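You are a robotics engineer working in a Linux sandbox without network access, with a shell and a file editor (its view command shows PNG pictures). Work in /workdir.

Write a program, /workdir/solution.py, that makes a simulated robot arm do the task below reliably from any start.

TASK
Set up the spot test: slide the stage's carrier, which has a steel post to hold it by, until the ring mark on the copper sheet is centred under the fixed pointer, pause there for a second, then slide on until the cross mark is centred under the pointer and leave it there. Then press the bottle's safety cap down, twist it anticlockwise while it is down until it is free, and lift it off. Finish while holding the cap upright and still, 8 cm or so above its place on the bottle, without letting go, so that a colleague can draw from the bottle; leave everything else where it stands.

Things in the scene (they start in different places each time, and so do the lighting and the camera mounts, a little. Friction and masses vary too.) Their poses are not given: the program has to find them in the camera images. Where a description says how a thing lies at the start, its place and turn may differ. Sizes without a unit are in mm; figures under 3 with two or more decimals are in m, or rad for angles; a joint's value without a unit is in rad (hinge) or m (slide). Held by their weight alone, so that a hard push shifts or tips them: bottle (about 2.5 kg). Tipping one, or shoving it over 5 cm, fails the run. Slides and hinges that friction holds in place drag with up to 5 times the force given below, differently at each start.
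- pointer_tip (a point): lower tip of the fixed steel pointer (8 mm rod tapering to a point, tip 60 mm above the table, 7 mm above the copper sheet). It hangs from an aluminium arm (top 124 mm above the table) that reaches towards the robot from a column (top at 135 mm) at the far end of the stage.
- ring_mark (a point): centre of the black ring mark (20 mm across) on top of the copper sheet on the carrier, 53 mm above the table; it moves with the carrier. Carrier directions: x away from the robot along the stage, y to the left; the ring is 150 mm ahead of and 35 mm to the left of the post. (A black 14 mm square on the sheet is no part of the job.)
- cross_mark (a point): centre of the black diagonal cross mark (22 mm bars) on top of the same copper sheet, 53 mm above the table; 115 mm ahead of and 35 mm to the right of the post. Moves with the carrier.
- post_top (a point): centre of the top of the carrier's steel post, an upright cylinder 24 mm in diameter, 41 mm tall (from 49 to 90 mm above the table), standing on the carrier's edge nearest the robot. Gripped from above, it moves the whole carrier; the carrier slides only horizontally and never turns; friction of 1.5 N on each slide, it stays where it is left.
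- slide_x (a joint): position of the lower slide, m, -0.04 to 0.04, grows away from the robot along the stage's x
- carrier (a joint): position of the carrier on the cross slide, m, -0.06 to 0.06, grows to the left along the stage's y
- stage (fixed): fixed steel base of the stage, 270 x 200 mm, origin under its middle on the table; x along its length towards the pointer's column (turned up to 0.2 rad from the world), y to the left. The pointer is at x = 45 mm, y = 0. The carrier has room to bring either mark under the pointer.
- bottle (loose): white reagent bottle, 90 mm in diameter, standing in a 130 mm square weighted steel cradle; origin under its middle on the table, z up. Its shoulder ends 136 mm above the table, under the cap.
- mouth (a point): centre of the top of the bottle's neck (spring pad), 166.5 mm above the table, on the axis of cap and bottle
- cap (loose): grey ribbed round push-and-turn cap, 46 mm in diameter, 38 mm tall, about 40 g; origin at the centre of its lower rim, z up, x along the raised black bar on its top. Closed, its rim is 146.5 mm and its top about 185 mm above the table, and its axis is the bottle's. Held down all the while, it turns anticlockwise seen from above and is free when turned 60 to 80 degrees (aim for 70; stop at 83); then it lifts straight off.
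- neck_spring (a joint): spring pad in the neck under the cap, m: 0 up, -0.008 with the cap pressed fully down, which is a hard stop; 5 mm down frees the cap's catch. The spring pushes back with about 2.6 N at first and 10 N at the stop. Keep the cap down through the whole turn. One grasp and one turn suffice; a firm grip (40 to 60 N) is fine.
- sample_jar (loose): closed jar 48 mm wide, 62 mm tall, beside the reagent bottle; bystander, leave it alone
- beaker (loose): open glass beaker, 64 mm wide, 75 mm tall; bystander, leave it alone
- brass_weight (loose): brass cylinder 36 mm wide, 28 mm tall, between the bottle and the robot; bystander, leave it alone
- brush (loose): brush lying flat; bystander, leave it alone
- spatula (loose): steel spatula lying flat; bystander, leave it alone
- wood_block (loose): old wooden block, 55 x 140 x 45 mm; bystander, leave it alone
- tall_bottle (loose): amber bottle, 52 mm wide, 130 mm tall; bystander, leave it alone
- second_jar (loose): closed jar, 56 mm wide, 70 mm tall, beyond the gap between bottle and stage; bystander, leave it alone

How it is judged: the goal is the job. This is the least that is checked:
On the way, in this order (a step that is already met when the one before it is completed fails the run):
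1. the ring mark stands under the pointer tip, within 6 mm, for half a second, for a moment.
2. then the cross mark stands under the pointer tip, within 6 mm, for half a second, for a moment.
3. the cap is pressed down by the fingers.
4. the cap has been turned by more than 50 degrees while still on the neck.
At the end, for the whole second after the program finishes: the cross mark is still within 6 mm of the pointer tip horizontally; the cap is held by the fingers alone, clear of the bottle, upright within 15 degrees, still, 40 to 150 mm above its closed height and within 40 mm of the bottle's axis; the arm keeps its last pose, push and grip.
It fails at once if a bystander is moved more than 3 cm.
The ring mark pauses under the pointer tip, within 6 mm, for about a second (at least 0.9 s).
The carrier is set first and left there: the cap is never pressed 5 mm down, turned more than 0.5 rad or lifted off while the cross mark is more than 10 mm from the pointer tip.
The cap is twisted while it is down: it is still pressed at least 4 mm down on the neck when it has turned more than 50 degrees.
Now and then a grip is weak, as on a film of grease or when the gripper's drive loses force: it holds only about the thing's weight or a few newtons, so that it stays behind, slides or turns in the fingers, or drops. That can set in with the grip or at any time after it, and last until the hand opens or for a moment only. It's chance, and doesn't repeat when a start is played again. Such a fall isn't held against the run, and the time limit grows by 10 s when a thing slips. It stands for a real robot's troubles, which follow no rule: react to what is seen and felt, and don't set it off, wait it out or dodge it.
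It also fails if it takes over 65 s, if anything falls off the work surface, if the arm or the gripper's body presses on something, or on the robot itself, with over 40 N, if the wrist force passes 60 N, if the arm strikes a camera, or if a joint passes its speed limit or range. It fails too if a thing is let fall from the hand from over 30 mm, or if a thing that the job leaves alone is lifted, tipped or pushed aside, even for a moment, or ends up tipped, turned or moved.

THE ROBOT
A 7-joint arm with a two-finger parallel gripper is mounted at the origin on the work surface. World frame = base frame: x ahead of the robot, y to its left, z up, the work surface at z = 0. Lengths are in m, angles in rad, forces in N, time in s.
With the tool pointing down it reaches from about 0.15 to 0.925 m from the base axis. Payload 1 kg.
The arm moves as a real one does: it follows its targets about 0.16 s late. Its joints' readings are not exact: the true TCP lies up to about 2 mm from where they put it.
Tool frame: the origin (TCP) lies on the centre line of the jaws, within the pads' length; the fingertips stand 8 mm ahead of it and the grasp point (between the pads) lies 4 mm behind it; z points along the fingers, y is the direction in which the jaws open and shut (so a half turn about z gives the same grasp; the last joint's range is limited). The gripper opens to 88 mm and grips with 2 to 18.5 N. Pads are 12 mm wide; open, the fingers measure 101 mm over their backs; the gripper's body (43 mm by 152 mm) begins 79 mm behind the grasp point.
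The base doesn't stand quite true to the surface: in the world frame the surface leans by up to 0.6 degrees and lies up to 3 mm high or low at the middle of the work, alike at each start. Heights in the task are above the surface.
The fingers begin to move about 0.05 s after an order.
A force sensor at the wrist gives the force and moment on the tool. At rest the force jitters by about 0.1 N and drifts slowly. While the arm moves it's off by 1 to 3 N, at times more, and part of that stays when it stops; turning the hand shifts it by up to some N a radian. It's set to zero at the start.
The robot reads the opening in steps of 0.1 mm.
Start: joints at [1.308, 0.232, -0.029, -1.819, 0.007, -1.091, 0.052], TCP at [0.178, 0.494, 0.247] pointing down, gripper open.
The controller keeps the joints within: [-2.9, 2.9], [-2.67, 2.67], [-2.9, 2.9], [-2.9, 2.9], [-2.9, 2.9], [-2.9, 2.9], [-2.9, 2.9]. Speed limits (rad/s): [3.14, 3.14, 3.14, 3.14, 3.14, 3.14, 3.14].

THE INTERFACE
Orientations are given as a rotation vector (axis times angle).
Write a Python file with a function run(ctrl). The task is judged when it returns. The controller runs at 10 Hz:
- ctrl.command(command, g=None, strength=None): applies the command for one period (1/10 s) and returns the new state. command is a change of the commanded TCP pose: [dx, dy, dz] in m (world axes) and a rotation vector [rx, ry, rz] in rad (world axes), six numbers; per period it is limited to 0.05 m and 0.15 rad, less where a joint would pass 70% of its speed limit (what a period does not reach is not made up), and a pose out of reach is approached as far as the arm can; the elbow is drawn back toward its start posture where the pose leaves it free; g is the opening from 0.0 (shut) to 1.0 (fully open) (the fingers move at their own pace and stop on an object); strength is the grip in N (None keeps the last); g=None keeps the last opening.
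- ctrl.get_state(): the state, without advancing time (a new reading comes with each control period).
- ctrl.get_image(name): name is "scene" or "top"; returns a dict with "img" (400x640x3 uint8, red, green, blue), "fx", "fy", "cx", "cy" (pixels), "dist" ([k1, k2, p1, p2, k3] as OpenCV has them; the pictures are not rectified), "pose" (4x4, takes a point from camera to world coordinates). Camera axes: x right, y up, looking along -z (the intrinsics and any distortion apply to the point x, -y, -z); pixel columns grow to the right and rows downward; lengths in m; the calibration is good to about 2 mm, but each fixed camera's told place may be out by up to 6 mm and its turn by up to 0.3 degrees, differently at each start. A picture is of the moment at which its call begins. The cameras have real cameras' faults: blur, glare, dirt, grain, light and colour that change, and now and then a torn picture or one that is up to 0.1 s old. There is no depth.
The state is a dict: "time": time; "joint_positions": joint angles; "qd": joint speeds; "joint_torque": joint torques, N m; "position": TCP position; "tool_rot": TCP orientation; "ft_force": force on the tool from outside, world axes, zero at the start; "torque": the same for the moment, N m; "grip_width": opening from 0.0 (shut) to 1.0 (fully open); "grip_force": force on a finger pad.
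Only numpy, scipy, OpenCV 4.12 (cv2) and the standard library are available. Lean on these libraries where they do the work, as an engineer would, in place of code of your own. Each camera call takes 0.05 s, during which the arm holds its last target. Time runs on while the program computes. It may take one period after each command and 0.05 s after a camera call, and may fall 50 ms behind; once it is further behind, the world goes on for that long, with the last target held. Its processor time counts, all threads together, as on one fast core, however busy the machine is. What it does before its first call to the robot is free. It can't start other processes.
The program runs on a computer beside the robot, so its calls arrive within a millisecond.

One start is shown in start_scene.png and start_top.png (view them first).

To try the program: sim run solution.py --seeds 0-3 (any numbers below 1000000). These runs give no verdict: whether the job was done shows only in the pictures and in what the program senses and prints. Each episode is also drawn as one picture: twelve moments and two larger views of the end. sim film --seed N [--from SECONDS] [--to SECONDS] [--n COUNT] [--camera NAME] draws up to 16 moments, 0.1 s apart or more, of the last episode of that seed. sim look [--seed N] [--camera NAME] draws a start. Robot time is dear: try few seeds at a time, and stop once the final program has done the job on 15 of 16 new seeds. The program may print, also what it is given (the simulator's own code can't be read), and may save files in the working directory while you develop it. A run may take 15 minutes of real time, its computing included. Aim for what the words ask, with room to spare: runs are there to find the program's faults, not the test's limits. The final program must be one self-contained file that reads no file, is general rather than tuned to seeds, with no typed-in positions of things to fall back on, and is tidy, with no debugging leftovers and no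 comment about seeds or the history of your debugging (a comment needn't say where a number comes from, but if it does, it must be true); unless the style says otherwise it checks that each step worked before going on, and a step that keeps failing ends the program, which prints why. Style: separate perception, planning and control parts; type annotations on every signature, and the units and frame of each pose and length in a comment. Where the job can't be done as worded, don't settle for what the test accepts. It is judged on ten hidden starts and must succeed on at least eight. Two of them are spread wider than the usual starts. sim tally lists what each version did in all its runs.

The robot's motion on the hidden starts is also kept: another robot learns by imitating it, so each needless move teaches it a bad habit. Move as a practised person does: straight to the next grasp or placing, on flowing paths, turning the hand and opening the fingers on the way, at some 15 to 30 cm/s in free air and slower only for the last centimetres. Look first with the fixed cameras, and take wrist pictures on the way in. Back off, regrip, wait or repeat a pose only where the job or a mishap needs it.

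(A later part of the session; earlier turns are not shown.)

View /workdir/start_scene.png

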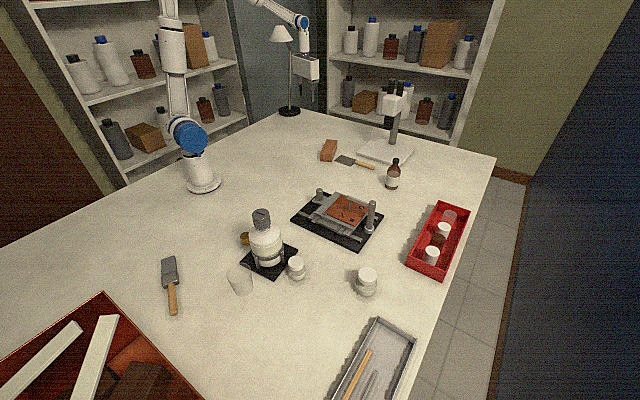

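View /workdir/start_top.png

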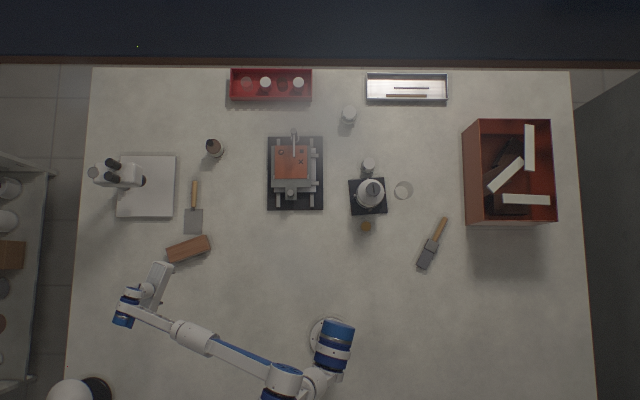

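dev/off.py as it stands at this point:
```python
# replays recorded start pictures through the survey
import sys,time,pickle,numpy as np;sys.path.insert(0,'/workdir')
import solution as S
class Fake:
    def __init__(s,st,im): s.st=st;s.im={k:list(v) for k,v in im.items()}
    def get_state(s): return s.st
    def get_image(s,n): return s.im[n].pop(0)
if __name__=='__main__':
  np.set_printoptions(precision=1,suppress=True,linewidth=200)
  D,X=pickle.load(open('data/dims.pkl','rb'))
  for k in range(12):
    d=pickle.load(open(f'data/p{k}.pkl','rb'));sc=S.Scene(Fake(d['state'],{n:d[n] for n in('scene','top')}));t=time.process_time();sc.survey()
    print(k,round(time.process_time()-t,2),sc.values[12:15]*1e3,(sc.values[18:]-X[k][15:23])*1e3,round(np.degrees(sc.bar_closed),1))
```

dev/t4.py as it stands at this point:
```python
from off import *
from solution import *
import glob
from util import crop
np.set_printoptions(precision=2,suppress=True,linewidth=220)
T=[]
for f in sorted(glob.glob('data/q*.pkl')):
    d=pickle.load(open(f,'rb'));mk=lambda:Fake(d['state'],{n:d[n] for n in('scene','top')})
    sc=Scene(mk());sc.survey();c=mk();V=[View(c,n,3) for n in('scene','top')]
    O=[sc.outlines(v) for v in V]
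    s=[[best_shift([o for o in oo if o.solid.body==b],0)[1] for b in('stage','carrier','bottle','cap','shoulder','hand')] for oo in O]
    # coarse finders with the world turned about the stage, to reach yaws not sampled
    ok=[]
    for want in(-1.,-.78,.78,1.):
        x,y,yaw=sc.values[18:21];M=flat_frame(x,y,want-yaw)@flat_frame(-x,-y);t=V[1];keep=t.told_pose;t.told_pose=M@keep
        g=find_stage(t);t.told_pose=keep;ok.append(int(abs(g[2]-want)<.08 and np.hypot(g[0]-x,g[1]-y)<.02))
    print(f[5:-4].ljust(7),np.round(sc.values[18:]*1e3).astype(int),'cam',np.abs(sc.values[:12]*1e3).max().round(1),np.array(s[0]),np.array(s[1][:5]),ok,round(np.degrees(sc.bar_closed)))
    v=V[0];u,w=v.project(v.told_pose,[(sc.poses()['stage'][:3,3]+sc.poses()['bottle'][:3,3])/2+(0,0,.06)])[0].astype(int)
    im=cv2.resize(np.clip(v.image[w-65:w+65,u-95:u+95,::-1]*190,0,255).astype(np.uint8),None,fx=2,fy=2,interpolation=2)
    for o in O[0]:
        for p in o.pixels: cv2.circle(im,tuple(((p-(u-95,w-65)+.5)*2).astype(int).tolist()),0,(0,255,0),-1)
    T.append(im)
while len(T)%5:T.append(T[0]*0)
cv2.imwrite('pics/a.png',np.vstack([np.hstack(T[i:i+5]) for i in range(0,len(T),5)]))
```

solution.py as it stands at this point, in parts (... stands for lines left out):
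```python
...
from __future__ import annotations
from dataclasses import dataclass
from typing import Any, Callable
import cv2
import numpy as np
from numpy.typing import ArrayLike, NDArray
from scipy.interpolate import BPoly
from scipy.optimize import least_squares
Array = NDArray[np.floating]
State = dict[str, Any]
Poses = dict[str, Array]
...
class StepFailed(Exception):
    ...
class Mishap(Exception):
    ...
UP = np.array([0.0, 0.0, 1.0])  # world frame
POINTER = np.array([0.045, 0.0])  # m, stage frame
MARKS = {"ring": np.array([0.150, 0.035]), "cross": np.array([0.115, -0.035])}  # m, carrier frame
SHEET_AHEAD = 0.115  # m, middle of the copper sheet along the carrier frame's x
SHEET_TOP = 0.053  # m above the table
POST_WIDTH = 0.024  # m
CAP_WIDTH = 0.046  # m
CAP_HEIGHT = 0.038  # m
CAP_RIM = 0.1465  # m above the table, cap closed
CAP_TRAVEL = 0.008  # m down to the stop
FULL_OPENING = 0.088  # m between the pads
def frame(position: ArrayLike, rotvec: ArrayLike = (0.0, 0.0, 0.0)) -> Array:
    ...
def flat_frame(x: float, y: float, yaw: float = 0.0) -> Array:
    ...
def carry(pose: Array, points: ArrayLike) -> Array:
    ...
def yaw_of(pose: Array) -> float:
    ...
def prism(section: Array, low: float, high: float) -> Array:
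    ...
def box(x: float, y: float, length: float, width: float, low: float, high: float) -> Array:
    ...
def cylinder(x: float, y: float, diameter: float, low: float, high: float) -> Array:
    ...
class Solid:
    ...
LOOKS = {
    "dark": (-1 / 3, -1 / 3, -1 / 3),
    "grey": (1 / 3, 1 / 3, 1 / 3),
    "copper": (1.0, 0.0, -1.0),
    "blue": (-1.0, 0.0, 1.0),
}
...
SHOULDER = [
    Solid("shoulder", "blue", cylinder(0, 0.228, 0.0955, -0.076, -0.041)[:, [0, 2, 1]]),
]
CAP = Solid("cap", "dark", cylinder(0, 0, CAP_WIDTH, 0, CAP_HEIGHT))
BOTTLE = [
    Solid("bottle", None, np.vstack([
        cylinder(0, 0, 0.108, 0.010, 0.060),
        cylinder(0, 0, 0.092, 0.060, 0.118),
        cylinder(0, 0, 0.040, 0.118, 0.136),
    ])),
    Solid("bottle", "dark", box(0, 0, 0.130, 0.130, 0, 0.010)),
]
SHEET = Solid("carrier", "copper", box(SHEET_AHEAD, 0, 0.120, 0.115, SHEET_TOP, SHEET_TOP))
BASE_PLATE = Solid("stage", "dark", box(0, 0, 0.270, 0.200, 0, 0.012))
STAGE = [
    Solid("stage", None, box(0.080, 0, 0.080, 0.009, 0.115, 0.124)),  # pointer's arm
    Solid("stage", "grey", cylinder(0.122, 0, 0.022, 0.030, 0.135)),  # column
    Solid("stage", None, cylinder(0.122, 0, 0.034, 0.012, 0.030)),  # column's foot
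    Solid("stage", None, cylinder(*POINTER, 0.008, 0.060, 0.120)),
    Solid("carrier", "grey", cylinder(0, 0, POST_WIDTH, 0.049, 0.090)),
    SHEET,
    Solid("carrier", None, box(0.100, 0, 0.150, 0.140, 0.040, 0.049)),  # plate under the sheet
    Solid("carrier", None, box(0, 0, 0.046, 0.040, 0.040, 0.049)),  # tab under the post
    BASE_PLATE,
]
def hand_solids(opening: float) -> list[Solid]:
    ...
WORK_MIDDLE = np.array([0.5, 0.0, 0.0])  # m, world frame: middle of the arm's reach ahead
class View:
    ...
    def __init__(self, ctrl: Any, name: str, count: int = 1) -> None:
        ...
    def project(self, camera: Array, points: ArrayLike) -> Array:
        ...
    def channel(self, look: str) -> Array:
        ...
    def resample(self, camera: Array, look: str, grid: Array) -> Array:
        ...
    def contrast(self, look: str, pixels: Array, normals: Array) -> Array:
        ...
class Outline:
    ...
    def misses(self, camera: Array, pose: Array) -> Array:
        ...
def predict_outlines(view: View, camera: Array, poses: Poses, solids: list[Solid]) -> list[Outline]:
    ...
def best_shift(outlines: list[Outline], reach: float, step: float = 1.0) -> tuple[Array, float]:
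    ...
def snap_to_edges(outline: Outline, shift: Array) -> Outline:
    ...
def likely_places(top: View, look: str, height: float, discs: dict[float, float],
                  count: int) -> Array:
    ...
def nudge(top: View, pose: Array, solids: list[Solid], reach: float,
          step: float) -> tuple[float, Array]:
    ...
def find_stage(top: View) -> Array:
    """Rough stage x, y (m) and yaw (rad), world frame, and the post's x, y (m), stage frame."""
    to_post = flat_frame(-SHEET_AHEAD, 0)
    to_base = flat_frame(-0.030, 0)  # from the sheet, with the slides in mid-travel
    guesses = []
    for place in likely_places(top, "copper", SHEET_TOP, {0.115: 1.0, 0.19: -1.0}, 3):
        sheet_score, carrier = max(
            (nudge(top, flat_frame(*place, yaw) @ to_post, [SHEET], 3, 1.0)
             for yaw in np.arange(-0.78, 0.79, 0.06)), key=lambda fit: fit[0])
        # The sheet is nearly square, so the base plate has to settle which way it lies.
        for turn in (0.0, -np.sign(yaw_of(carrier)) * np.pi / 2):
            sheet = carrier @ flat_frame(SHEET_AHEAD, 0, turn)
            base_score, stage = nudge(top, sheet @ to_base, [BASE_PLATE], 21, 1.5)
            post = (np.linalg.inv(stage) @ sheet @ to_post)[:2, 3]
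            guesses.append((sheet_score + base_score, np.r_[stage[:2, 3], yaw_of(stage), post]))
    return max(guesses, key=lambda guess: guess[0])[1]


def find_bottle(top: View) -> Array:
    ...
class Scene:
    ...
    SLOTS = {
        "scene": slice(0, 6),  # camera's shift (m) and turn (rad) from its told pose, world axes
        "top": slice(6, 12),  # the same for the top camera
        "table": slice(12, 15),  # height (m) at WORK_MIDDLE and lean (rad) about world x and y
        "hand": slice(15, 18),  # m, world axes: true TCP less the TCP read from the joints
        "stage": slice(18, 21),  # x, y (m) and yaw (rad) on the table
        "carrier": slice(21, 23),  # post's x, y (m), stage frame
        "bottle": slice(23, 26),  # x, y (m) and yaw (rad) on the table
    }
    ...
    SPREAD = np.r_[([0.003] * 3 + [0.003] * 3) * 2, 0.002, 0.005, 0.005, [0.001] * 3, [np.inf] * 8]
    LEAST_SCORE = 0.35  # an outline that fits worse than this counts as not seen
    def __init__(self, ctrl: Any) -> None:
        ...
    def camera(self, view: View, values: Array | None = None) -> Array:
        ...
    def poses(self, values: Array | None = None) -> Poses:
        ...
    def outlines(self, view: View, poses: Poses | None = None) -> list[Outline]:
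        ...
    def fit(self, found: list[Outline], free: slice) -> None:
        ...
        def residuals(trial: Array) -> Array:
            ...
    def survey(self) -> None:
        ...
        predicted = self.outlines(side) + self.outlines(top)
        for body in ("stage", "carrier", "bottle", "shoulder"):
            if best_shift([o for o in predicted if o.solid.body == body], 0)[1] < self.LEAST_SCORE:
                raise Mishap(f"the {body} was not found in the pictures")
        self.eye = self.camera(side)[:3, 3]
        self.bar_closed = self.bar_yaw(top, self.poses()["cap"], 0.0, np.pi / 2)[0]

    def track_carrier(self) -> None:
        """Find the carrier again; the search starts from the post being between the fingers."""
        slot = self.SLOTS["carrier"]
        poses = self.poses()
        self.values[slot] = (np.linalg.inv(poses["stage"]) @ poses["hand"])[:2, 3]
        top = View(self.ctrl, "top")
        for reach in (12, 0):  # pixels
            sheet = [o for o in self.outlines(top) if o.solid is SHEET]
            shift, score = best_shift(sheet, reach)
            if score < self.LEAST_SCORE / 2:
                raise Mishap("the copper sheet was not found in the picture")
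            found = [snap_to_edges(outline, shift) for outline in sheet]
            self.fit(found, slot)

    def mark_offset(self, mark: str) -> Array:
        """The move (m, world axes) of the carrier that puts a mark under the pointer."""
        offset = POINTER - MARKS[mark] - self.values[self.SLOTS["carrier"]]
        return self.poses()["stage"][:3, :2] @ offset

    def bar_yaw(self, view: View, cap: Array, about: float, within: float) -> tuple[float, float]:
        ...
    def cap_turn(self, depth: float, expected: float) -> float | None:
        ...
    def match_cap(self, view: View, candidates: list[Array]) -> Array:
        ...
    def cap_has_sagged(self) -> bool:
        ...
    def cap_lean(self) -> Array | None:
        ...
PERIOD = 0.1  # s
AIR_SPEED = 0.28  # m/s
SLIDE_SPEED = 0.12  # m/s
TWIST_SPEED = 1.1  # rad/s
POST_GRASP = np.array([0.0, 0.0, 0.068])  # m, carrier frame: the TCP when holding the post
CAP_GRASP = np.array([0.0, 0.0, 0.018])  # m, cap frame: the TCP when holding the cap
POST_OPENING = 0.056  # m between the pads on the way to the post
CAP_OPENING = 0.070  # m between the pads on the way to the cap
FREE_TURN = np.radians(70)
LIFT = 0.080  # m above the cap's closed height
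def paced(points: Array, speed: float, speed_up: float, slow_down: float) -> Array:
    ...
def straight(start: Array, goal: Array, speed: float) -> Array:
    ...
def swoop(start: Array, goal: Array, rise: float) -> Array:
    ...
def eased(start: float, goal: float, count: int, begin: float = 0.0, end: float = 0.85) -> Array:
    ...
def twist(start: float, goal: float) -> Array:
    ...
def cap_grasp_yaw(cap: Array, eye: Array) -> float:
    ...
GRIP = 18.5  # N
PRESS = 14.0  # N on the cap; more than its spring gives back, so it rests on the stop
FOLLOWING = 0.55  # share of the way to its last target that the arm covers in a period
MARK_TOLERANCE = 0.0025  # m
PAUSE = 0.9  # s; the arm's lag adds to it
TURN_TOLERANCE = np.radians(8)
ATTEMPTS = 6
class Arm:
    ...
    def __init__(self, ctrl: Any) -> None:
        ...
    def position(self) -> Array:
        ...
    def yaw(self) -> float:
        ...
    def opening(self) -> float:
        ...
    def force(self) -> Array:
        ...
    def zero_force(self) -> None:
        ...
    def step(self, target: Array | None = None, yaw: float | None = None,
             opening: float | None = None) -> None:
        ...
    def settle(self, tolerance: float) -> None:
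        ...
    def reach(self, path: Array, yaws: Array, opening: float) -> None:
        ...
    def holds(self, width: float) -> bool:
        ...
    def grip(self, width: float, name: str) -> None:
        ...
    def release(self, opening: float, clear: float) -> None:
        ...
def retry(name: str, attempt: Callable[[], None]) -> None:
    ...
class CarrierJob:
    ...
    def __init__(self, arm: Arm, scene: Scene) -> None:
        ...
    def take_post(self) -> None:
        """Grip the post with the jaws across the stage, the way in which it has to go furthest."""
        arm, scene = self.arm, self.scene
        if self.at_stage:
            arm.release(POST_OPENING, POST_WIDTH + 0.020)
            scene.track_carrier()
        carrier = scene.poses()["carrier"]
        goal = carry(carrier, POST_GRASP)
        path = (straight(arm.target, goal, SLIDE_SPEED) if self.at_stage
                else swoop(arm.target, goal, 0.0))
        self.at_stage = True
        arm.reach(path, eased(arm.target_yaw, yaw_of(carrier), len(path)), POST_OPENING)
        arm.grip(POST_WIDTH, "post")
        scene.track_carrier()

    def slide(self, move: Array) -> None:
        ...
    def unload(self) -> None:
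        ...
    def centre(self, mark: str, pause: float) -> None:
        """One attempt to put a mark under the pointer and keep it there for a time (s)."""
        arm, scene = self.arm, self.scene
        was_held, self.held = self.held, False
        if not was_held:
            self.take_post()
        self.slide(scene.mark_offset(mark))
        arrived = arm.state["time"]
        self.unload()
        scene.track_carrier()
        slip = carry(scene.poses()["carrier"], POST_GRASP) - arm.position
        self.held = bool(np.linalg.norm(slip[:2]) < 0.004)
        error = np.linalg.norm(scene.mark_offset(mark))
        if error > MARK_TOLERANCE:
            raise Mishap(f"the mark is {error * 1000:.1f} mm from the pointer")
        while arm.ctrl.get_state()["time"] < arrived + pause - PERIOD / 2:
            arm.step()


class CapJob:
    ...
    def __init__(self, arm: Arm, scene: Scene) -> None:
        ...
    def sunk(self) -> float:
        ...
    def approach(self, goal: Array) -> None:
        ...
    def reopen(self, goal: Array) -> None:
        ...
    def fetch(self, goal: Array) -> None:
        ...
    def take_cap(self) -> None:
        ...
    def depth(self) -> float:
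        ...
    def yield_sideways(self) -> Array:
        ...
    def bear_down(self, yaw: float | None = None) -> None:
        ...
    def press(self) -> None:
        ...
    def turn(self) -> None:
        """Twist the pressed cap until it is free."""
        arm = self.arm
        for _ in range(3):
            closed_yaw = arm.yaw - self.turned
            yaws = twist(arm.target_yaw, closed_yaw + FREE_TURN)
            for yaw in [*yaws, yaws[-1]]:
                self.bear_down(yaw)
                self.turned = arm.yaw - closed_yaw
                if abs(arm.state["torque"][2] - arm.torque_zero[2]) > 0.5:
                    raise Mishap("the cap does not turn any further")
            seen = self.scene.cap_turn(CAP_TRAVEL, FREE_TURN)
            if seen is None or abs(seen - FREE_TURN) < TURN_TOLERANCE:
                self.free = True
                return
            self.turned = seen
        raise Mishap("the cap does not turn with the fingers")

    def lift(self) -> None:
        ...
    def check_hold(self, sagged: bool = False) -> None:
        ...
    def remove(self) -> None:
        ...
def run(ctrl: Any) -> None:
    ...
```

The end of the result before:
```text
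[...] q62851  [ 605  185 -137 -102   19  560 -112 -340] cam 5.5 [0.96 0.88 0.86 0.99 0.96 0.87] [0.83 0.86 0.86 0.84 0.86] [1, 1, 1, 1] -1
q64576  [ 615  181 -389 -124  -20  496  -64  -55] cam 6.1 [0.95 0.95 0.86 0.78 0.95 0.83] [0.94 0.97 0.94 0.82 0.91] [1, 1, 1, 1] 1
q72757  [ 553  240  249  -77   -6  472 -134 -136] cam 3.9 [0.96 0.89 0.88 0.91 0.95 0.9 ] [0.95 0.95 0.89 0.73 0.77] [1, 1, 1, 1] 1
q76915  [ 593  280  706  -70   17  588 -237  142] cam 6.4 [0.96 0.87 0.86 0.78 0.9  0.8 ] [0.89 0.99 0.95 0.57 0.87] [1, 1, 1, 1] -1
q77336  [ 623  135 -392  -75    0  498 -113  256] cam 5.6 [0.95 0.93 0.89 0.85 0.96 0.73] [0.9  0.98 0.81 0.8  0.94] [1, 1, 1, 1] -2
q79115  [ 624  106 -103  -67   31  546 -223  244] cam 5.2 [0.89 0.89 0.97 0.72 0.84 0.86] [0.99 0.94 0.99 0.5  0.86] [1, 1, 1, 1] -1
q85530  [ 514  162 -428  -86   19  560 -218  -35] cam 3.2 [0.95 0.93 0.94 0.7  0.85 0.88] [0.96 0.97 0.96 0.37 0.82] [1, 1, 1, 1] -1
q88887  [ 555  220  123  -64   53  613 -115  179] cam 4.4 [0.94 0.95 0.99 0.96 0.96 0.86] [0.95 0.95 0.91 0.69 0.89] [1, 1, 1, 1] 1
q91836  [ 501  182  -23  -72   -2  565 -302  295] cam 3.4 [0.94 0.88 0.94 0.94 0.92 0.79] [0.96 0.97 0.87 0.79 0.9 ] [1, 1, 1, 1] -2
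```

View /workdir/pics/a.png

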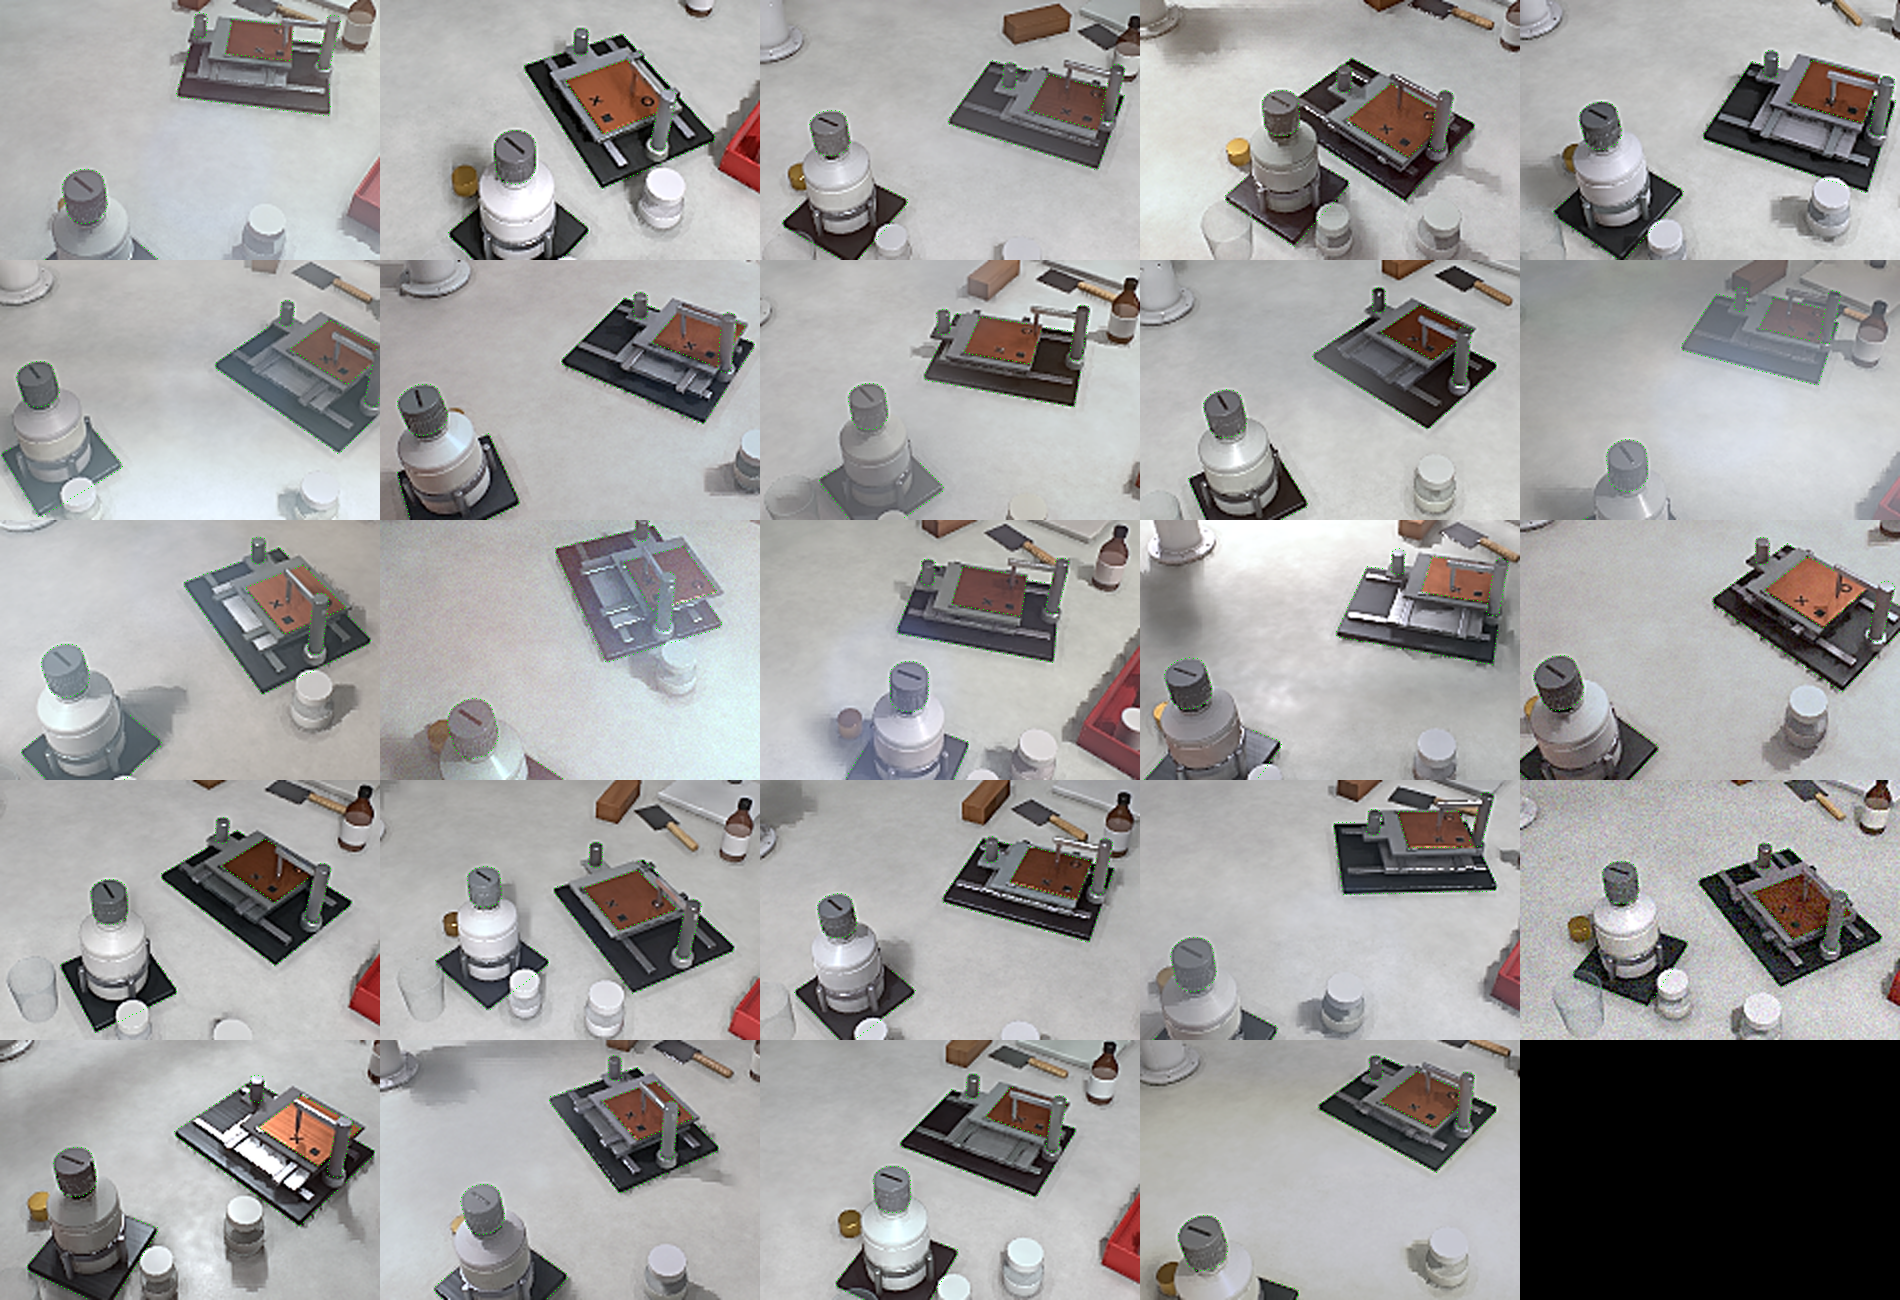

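```bash
cd /workdir; python3 - <<'E'
s=open('solution.py').read()
a=s.index("    def track_carrier");b=s.index("    def mark_offset")
s=s[:a]+'''    def track_carrier(self) -> float:
        """Find the carrier near the hand; returns how far (m) its post is off the hand's axis."""
        slot = self.SLOTS["carrier"]
        poses = self.poses()
        under_hand = (np.linalg.inv(poses["stage"]) @ poses["hand"])[:2, 3]  # m, stage frame
        for shots in (1, 3):  # a surprise is looked at again, more carefully
            top = View(self.ctrl, "top", shots)
            self.values[slot] = under_hand
            for reach in (12, 0):  # pixels
                sheet = [o for o in self.outlines(top) if o.solid is SHEET]
                shift, score = best_shift(sheet, reach)
                self.fit([snap_to_edges(outline, shift) for outline in sheet], slot)
            distance = float(np.linalg.norm(self.values[slot] - under_hand))
            if score > self.LEAST_SCORE and distance < 0.004:
                break
        if score < self.LEAST_SCORE / 2:
            raise Mishap("the copper sheet was not found in the picture")
        return distance

'''+s[b:]
s=s.replace('''        scene.track_carrier()
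        slip = carry(scene.poses()["carrier"], POST_GRASP) - arm.position
        self.held = bool(np.linalg.norm(slip[:2]) < 0.004)
''','''        self.held = scene.track_carrier() < 0.005  # m: the post is still on the flat of the pads
''')
s=s.replace('''        while arm.ctrl.get_state()["time"] < arrived''','''        print(f"The {mark} is centred to {error * 1000:.1f} mm.")
        while arm.ctrl.get_state()["time"] < arrived''')
s=s.replace('''                self.free = True
                return
''','''                self.free = True
                print(f"The cap is turned by {np.degrees(seen or self.turned):.0f} degrees.")
                return
''')
s=s.replace("{0.115: 1.0, 0.19: -1.0}, 3)","{0.115: 1.0, 0.19: -1.0}, 4)")
open('solution.py','w').write(s)
E
cat > dev/t5.py <<'E'
from off import *
from solution import *
import glob,copy
rng=np.random.default_rng(0);E=[]
for f in sorted(glob.glob('data/q*.pkl')):
    d=pickle.load(open(f,'rb'));mk=lambda d:Fake(d['state'],{n:d[n] for n in('scene','top')})
    sc=Scene(mk(d));sc.survey();v=View(mk(d),'top');out=[]
    for body in('stage','bottle'):
        u,w=v.project(v.told_pose,[sc.poses()[body][:3,3]])[0];Y,X=np.indices((400,640));a=.72*np.exp(-((X-u)**2+(Y-w)**2)/2/70**2)[...,None]
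        e=copy.deepcopy(d)
        for s in e['top']: s['img']=np.clip(s['img']*(1-a)+a*np.array([235,240,255])+rng.normal(0,4,s['img'].shape),0,255).astype(np.uint8)
        s2=Scene(mk(e))
        try: s2.survey();out.append(round(float(np.abs(s2.values-sc.values)[[18,19,21,22,23,24]].max()*1e3),1))
        except Mishap as m: out.append(str(m))
    print(out,end=' ')
E
OMP_NUM_THREADS=1 python3 dev/t5.py; echo; awk 'length>100' solution.py; sed -n '/^# Planning/,$p' solution.py
```

```text
['the stage was not found in the pictures', 'the bottle was not found in the pictures'] ['the stage was not found in the pictures', 'the bottle was not found in the pictures'] ['the stage was not found in the pictures', 405.0] ['the stage was not found in the pictures', 344.7] ['the stage was not found in the pictures', 'the bottle was not found in the pictures'] ['the stage was not found in the pictures', 'the bottle was not found in the pictures'] ['the stage was not found in the pictures', 'the bottle was not found in the pictures'] ['the carrier was not found in the pictures', 347.5] ['the stage was not found in the pictures', 378.3] ['the stage was not found in the pictures', 308.7] ['the stage was not found in the pictures', 419.4] ['the stage was not found in the pictures', 'the bottle was not found in the pictures'] ['the stage was not found in the pictures', 'the bottle was not found in the pictures'] ['the stage was not found in the pictures', 446.5] ['the stage was not found in the pictures', 'the bottle was not found in the pictures'] ['the stage was not found in the pictures', 439.7] ['the stage was not found in the pictures', 395.3] ['the carrier was not found in the pictures', 506.2] ['the carrier was not found in the pictures', 370.8] ['the stage was not found in the pictures', 395.0] ['the stage was not found in the pictures', 366.7] ['the stage was not found in the pictures', 354.1] ['the stage was not found in the pictures', 279.2] ['the stage was not found in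 the pictures', 623.2] 
# Planning
# ----------------------------------------------------------------------------------------------

PERIOD = 0.1  # s
AIR_SPEED = 0.28  # m/s
SLIDE_SPEED = 0.12  # m/s
TWIST_SPEED = 1.1  # rad/s

POST_GRASP = np.array([0.0, 0.0, 0.068])  # m, carrier frame: the TCP when holding the post
CAP_GRASP = np.array([0.0, 0.0, 0.018])  # m, cap frame: the TCP when holding the cap
POST_OPENING = 0.056  # m between the pads on the way to the post
CAP_OPENING = 0.070  # m between the pads on the way to the cap
FREE_TURN = np.radians(70)
LIFT = 0.080  # m above the cap's closed height


def paced(points: Array, speed: float, speed_up: float, slow_down: float) -> Array:
    """A dense path resampled once a period, from rest to rest; rates are in the path's unit."""
    along = np.r_[0, np.cumsum(np.linalg.norm(np.diff(points, axis=0), axis=1) + 1e-9)]
    speeds = np.sqrt(2 * np.minimum(speed_up * along, slow_down * (along[-1] - along)))
    speeds = np.minimum(speeds, speed)
    times = np.r_[0, np.cumsum(2 * np.diff(along) / (speeds[:-1] + speeds[1:]))]
    ticks = np.linspace(0, times[-1], int(np.ceil(times[-1] / PERIOD)) + 1)[1:]
    return np.column_stack([np.interp(ticks, times, column) for column in points.T])


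def straight(start: Array, goal: Array, speed: float) -> Array:
    """TCP targets (m, world frame) along a line at up to a given speed (m/s)."""
    return paced(np.linspace(start, goal, 100), speed, 0.4, 0.3)


def swoop(start: Array, goal: Array, rise: float) -> Array:
    """TCP targets (m, world frame) that rise straight by a length (m), arch over and come down."""
    leave, arrive = start + rise * UP, goal + 0.035 * UP
    crest = max(leave[2], arrive[2] + 0.055)  # m, world z
    outward = np.r_[leave[:2], crest] if rise else (2 * leave + np.r_[arrive[:2], crest]) / 3
    controls = np.array([leave, outward, arrive + 0.055 * UP, arrive])
    arch = BPoly(controls[:, None], [0, 1])(np.linspace(0, 1, 200))
    points = np.vstack([np.linspace(start, leave, 20), arch, np.linspace(arrive, goal, 20)])
    return paced(points, AIR_SPEED, 0.6, 0.25)


def eased(start: float, goal: float, count: int, begin: float = 0.0, end: float = 0.85) -> Array:
    """Yaws (rad) for count periods, turning smoothly between two shares of that time."""
    share = np.clip((np.arange(1, count + 1) / count - begin) / (end - begin), 0, 1)
    return start + (goal - start) * share**2 * (3 - 2 * share)


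def twist(start: float, goal: float) -> Array:
    """Yaws (rad), one a period, for turning the cap."""
    return paced(np.linspace([start], [goal], 100), TWIST_SPEED, 4.0, 4.0)[:, 0]


def cap_grasp_yaw(cap: Array, eye: Array) -> float:
    """Hand yaw (rad) from which the camera at eye sees the cap (m, world) all through the twist."""
    towards_camera = eye - cap
    return float(np.arctan2(towards_camera[1], towards_camera[0]) - 0.6 * FREE_TURN)


# ----------------------------------------------------------------------------------------------
# Control
# ----------------------------------------------------------------------------------------------

GRIP = 18.5  # N
PRESS = 14.0  # N on the cap; more than its spring gives back, so it rests on the stop
FOLLOWING = 0.55  # share of the way to its last target that the arm covers in a period
MARK_TOLERANCE = 0.0025  # m
PAUSE = 0.9  # s; the arm's lag adds to it
TURN_TOLERANCE = np.radians(8)
ATTEMPTS = 6


class Arm:
    """The robot, pointing down, with its commanded TCP position (m) and yaw (rad), world frame."""

    def __init__(self, ctrl: Any) -> None:
        self.ctrl = ctrl
        self.state = ctrl.get_state()
        self.target = self.position.copy()
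        self.target_yaw = self.yaw
        self.force_zero = np.zeros(3)
        self.torque_zero = np.zeros(3)

    @property
    def position(self) -> Array:
        return self.state["position"]

    @property
    def yaw(self) -> float:
        return yaw_of(frame(self.position, self.state["tool_rot"]))

    @property
    def opening(self) -> float:
        return self.state["grip_width"] * FULL_OPENING

    @property
    def force(self) -> Array:
        """Force (N, world axes) on the hand since it was last zeroed."""
        return self.state["ft_force"] - self.force_zero

    def zero_force(self) -> None:
        self.force_zero = self.state["ft_force"].copy()
        self.torque_zero = self.state["torque"].copy()

    def step(self, target: Array | None = None, yaw: float | None = None,
             opening: float | None = None) -> None:
        """One period towards a position (m), yaw (rad) and opening (m); None keeps the last."""
        move = np.zeros(3) if target is None else target - self.target
        turn = 0.0 if yaw is None else float(np.clip(yaw - self.target_yaw, -0.14, 0.14))
        self.target = self.target + move
        self.target_yaw += turn
        width = None if opening is None else opening / FULL_OPENING
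        self.state = self.ctrl.command(np.r_[move, 0.0, 0.0, turn], g=width, strength=GRIP)

    def settle(self, tolerance: float) -> None:
        """Let the arm come within a distance (m) of its target."""
        for _ in range(6):
            if np.linalg.norm(self.target - self.position) < tolerance:
                return
            self.step()

    def reach(self, path: Array, yaws: Array, opening: float) -> None:
        """Follow targets (m, world frame) with the hand open; back off if it lands on something."""
        self.zero_force()
        for target, yaw in zip([*path, path[-1]], [*yaws, yaws[-1]]):
            self.step(target, yaw, opening)
            if self.force[2] > 10.0:
                self.step(self.position + 0.015 * UP)
                self.settle(0.002)
                raise Mishap("the fingers landed on something")

    def holds(self, width: float) -> bool:
        """Whether a thing of the given width (m) is firmly between the pads."""
        return abs(self.opening - width) < 0.002 and self.state["grip_force"] > 0.8 * GRIP

    def grip(self, width: float, name: str) -> None:
        """Close on a thing of the given width (m)."""
        self.step(opening=0.0)
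        self.zero_force()
        for _ in range(7):
            self.step()
            if self.holds(width):
                return
        raise Mishap(f"no firm grip on the {name}")

    def release(self, opening: float, clear: float) -> None:
        """Stop pushing, open the fingers to a width (m) and wait until they pass another (m)."""
        self.step(self.position, self.yaw, opening)
        for _ in range(6):
            if self.opening > clear:
                return
            self.step()


def retry(name: str, attempt: Callable[[], None]) -> None:
    """Make attempts at a step until one has no mishap."""
    for _ in range(ATTEMPTS):
        try:
            return attempt()
        except Mishap as mishap:
            print(f"{name}: {mishap}")
    raise StepFailed(f"{name} failed {ATTEMPTS} times")


class CarrierJob:
    """Slides the carrier by its post."""

    def __init__(self, arm: Arm, scene: Scene) -> None:
        self.arm, self.scene = arm, scene
        self.held = False
        self.at_stage = False

    def take_post(self) -> None:
        """Grip the post with the jaws across the stage, the way in which it has to go furthest."""
        arm, scene = self.arm, self.scene
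        if self.at_stage:
            arm.release(POST_OPENING, POST_WIDTH + 0.020)
            scene.track_carrier()
        carrier = scene.poses()["carrier"]
        goal = carry(carrier, POST_GRASP)
        path = (straight(arm.target, goal, SLIDE_SPEED) if self.at_stage
                else swoop(arm.target, goal, 0.0))
        self.at_stage = True
        arm.reach(path, eased(arm.target_yaw, yaw_of(carrier), len(path)), POST_OPENING)
        arm.grip(POST_WIDTH, "post")
        scene.track_carrier()

    def slide(self, move: Array) -> None:
        """Move the held post (m, world axes), leading the springy arm against the drag."""
        arm = self.arm
        goal = arm.position + move
        path = straight(arm.position, goal, SLIDE_SPEED)
        unloaded = arm.target.copy()  # m, world frame: where the arm would be without the drag
        lead = arm.target - arm.position
        for k in range(len(path) + 10):
            unloaded += FOLLOWING * (arm.target - unloaded)
            arm.step(path[min(k, len(path) - 1)] + lead)
            if not arm.holds(POST_WIDTH):
                raise Mishap("the post slipped in the fingers")
            if np.linalg.norm(arm.force) > 35.0:
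                raise Mishap("the carrier is blocked")
            left = np.linalg.norm((goal - arm.position)[:2])
            if k >= len(path) and left < 0.0006 + 0.00012 * (k - len(path)):
                return
            lead[:2] += 0.7 * (unloaded - arm.position - lead)[:2]
            if k < len(path) - 3:  # any later, easing the vertical load would shift the carrier
                lead[2] += 0.00005 * arm.force[2]

    def unload(self) -> None:
        """Take the spring out of the arm, so that the carrier stays where it is."""
        arm = self.arm
        for share in (0.6, 1.0):
            arm.step(arm.target + share * (arm.position - arm.target))

    def centre(self, mark: str, pause: float) -> None:
        """One attempt to put a mark under the pointer and keep it there for a time (s)."""
        arm, scene = self.arm, self.scene
        was_held, self.held = self.held, False
        if not was_held:
            self.take_post()
        self.slide(scene.mark_offset(mark))
        arrived = arm.state["time"]
        self.unload()
        self.held = scene.track_carrier() < 0.005  # m: the post is still on the flat of the pads
        error = np.linalg.norm(scene.mark_offset(mark))
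        if error > MARK_TOLERANCE:
            raise Mishap(f"the mark is {error * 1000:.1f} mm from the pointer")
        print(f"The {mark} is centred to {error * 1000:.1f} mm.")
        while arm.ctrl.get_state()["time"] < arrived + pause - PERIOD / 2:
            arm.step()


class CapJob:
    """Presses, twists and lifts the cap."""

    def __init__(self, arm: Arm, scene: Scene) -> None:
        self.arm, self.scene = arm, scene
        self.at_bottle = False
        self.free = False  # whether the twist has been completed
        self.turned = 0.0  # rad, the cap from its closed position
        self.seat = np.zeros(3)  # m, world frame: the TCP when it took hold of the cap

    def sunk(self) -> float:
        """How far (m) the catch keeps the cap down by itself, as it does part of the way round."""
        return CAP_TRAVEL / 2 if 0.15 < self.turned < 0.95 else 0.0

    def approach(self, goal: Array) -> None:
        """Let go of the post and bring the open hand to the cap (m, world frame)."""
        arm = self.arm
        arm.release(CAP_OPENING, POST_WIDTH + 0.012)
        path = swoop(arm.target, goal, 0.030)
        yaws = eased(arm.target_yaw, cap_grasp_yaw(goal, self.scene.eye), len(path), begin=0.15)
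        self.at_bottle = True
        arm.reach(path, yaws, CAP_OPENING)

    def reopen(self, goal: Array) -> None:
        """Open the hand round the cap (m, world frame) and see how far that has been turned."""
        arm = self.arm
        arm.release(CAP_OPENING, CAP_WIDTH + 0.012)
        path = straight(arm.target, goal - self.sunk() * UP, SLIDE_SPEED)
        arm.reach(path, np.full(len(path), arm.target_yaw), CAP_OPENING)
        seen = self.scene.cap_turn(self.sunk(), self.turned)
        if seen is not None and abs(seen - self.turned) > TURN_TOLERANCE / 2:
            self.turned, self.free = seen, False

    def fetch(self, goal: Array) -> None:
        """Go back for a cap that fell on the neck (m, world frame), the jaws across its lean."""
        arm = self.arm
        aside = goal + (0.0, -0.14 * np.sign(goal[1]), 0.09)  # out of the top camera's way
        path = swoop(arm.target, aside, 0.020)
        arm.reach(path, np.full(len(path), arm.target_yaw), FULL_OPENING)
        lean = self.scene.cap_lean()
        if lean is None:
            raise StepFailed("the cap slipped out of the fingers and fell off the bottle")
        yaw = arm.target_yaw
        if np.linalg.norm(lean) > 0.001:
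            yaw += (np.arctan2(lean[1], lean[0]) - yaw) % np.pi - np.pi / 2
        path = np.vstack([swoop(arm.target, goal + lean, 0.0), np.linspace(goal + lean, goal, 4)])
        arm.reach(path, eased(arm.target_yaw, yaw, len(path), end=0.6), FULL_OPENING)

    def take_cap(self) -> None:
        """Grip the cap on the bottle, from wherever the last step or mishap has left the hand."""
        arm = self.arm
        goal = carry(self.scene.poses()["cap"], CAP_GRASP)
        if not self.at_bottle:
            self.approach(goal)
        elif self.free and arm.position[2] > goal[2] + 0.015:
            self.fetch(goal)
        else:
            self.reopen(goal)
        arm.settle(0.001)
        arm.grip(CAP_WIDTH, "cap")
        self.seat = arm.position.copy()

    def depth(self) -> float:
        """How far (m) the hand has gone down since it took hold of the cap."""
        return float(self.seat[2] - self.arm.position[2])

    def yield_sideways(self) -> Array:
        """A target change (m, world axes) that lets the hand follow the bottle's axis."""
        side = self.arm.force * (1, 1, 0)
        return 0.00018 * (side - np.clip(side, -1.0, 1.0))

    def bear_down(self, yaw: float | None = None) -> None:
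        """One period of keeping the cap on its stop, turning to a yaw (rad) if one is given."""
        arm = self.arm
        sink = 0.0001 * (PRESS - arm.force[2])  # m
        arm.step(arm.target + self.yield_sideways() - sink * UP, yaw)
        if not arm.holds(CAP_WIDTH) or arm.force[2] < 6.0 or self.depth() > CAP_TRAVEL + 0.0035:
            raise Mishap("the cap slipped in the fingers while pressed")

    def press(self) -> None:
        """Push the cap down onto its stop."""
        arm = self.arm
        # The arm gives under the load, up and outward, and more so the further it reaches.
        give = 0.009 * np.linalg.norm(self.seat[:2])  # m
        stroke = np.r_[-0.006 * self.seat[:2], self.sunk() - CAP_TRAVEL - give]  # m, world axes
        for share in (0.2, 0.3, 0.25, 0.17, 0.08):
            if arm.force[2] < PRESS and arm.holds(CAP_WIDTH):
                arm.step(arm.target + self.yield_sideways() + share * stroke)
        for _ in range(12):
            self.bear_down()
            if arm.force[2] > 11.0 and self.depth() > CAP_TRAVEL / 4:
                return
        raise Mishap("the cap does not go down")

    def turn(self) -> None:
        """Twist the pressed cap until it is free."""
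        arm = self.arm
        for _ in range(3):
            closed_yaw = arm.yaw - self.turned
            yaws = twist(arm.target_yaw, closed_yaw + FREE_TURN)
            for yaw in [*yaws, yaws[-1]]:
                self.bear_down(yaw)
                self.turned = arm.yaw - closed_yaw
                if abs(arm.state["torque"][2] - arm.torque_zero[2]) > 0.5:
                    raise Mishap("the cap does not turn any further")
            seen = self.scene.cap_turn(CAP_TRAVEL, FREE_TURN)
            if seen is None or abs(seen - FREE_TURN) < TURN_TOLERANCE:
                self.free = True
                print(f"The cap is turned by {np.degrees(seen or self.turned):.0f} degrees.")
                return
            self.turned = seen
        raise Mishap("the cap does not turn with the fingers")

    def lift(self) -> None:
        """Raise the cap straight off the neck, slowly where its catch could still hold it."""
        arm = self.arm
        goal = self.seat[2] + LIFT  # m, world z
        speed = 0.0  # m/s
        while goal - arm.target[2] > 1e-4:
            height, left = arm.target[2] - self.seat[2], goal - arm.target[2]
            limit = 0.035 if height < 0.007 else min(0.16, np.sqrt(0.5 * left))
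            speed = min(speed + 0.04, limit)
            rise = min(speed * PERIOD, left)
            if height < 0.0:
                side = (self.seat - arm.target) * (1, 1, 0) * min(rise / -height, 1.0)
            else:
                side = self.yield_sideways() if height < 0.025 else np.zeros(3)
            arm.step(arm.target + side + rise * UP)
            if arm.force[2] < -7.0 and height < 0.025:
                arm.step(self.seat)
                self.turned, self.free = self.turned - np.radians(12), False
                raise Mishap("the cap is still caught on the neck")
            self.check_hold()
        arm.settle(0.001)
        sagged = self.scene.cap_has_sagged()
        arm.step()
        self.check_hold(sagged)

    def check_hold(self, sagged: bool = False) -> None:
        """Raise a mishap if the lifted cap is gone or loose; a loose one is first set back."""
        arm = self.arm
        if arm.holds(CAP_WIDTH) and not sagged:
            return
        for target in straight(arm.position, self.seat, AIR_SPEED):
            if arm.opening < CAP_WIDTH - 0.003:
                raise Mishap("the cap slipped out of the fingers")
            if arm.force[2] > 8.0:
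                break
            arm.step(target)
        else:
            arm.settle(0.002)
        raise Mishap("the grip on the cap gave way, so it was set back on the neck")

    def remove(self) -> None:
        """One attempt to take the cap off, going on from however far it has been turned."""
        self.take_cap()
        if not self.free:
            self.press()
            self.turn()
        self.lift()


def run(ctrl: Any) -> None:
    """Do the spot test's set-up; if a step keeps failing, say why and stop."""
    arm, scene = Arm(ctrl), Scene(ctrl)
    carrier, cap = CarrierJob(arm, scene), CapJob(arm, scene)
    try:
        retry("looking at the table", scene.survey)
        retry("centring the ring", lambda: carrier.centre("ring", PAUSE))
        retry("centring the cross", lambda: carrier.centre("cross", 0.0))
        retry("taking off the cap", cap.remove)
    except StepFailed as failure:
        print(f"Stopped: {failure}")
    else:
        print("Done: the cross is under the pointer and the cap is held above the bottle.")
```

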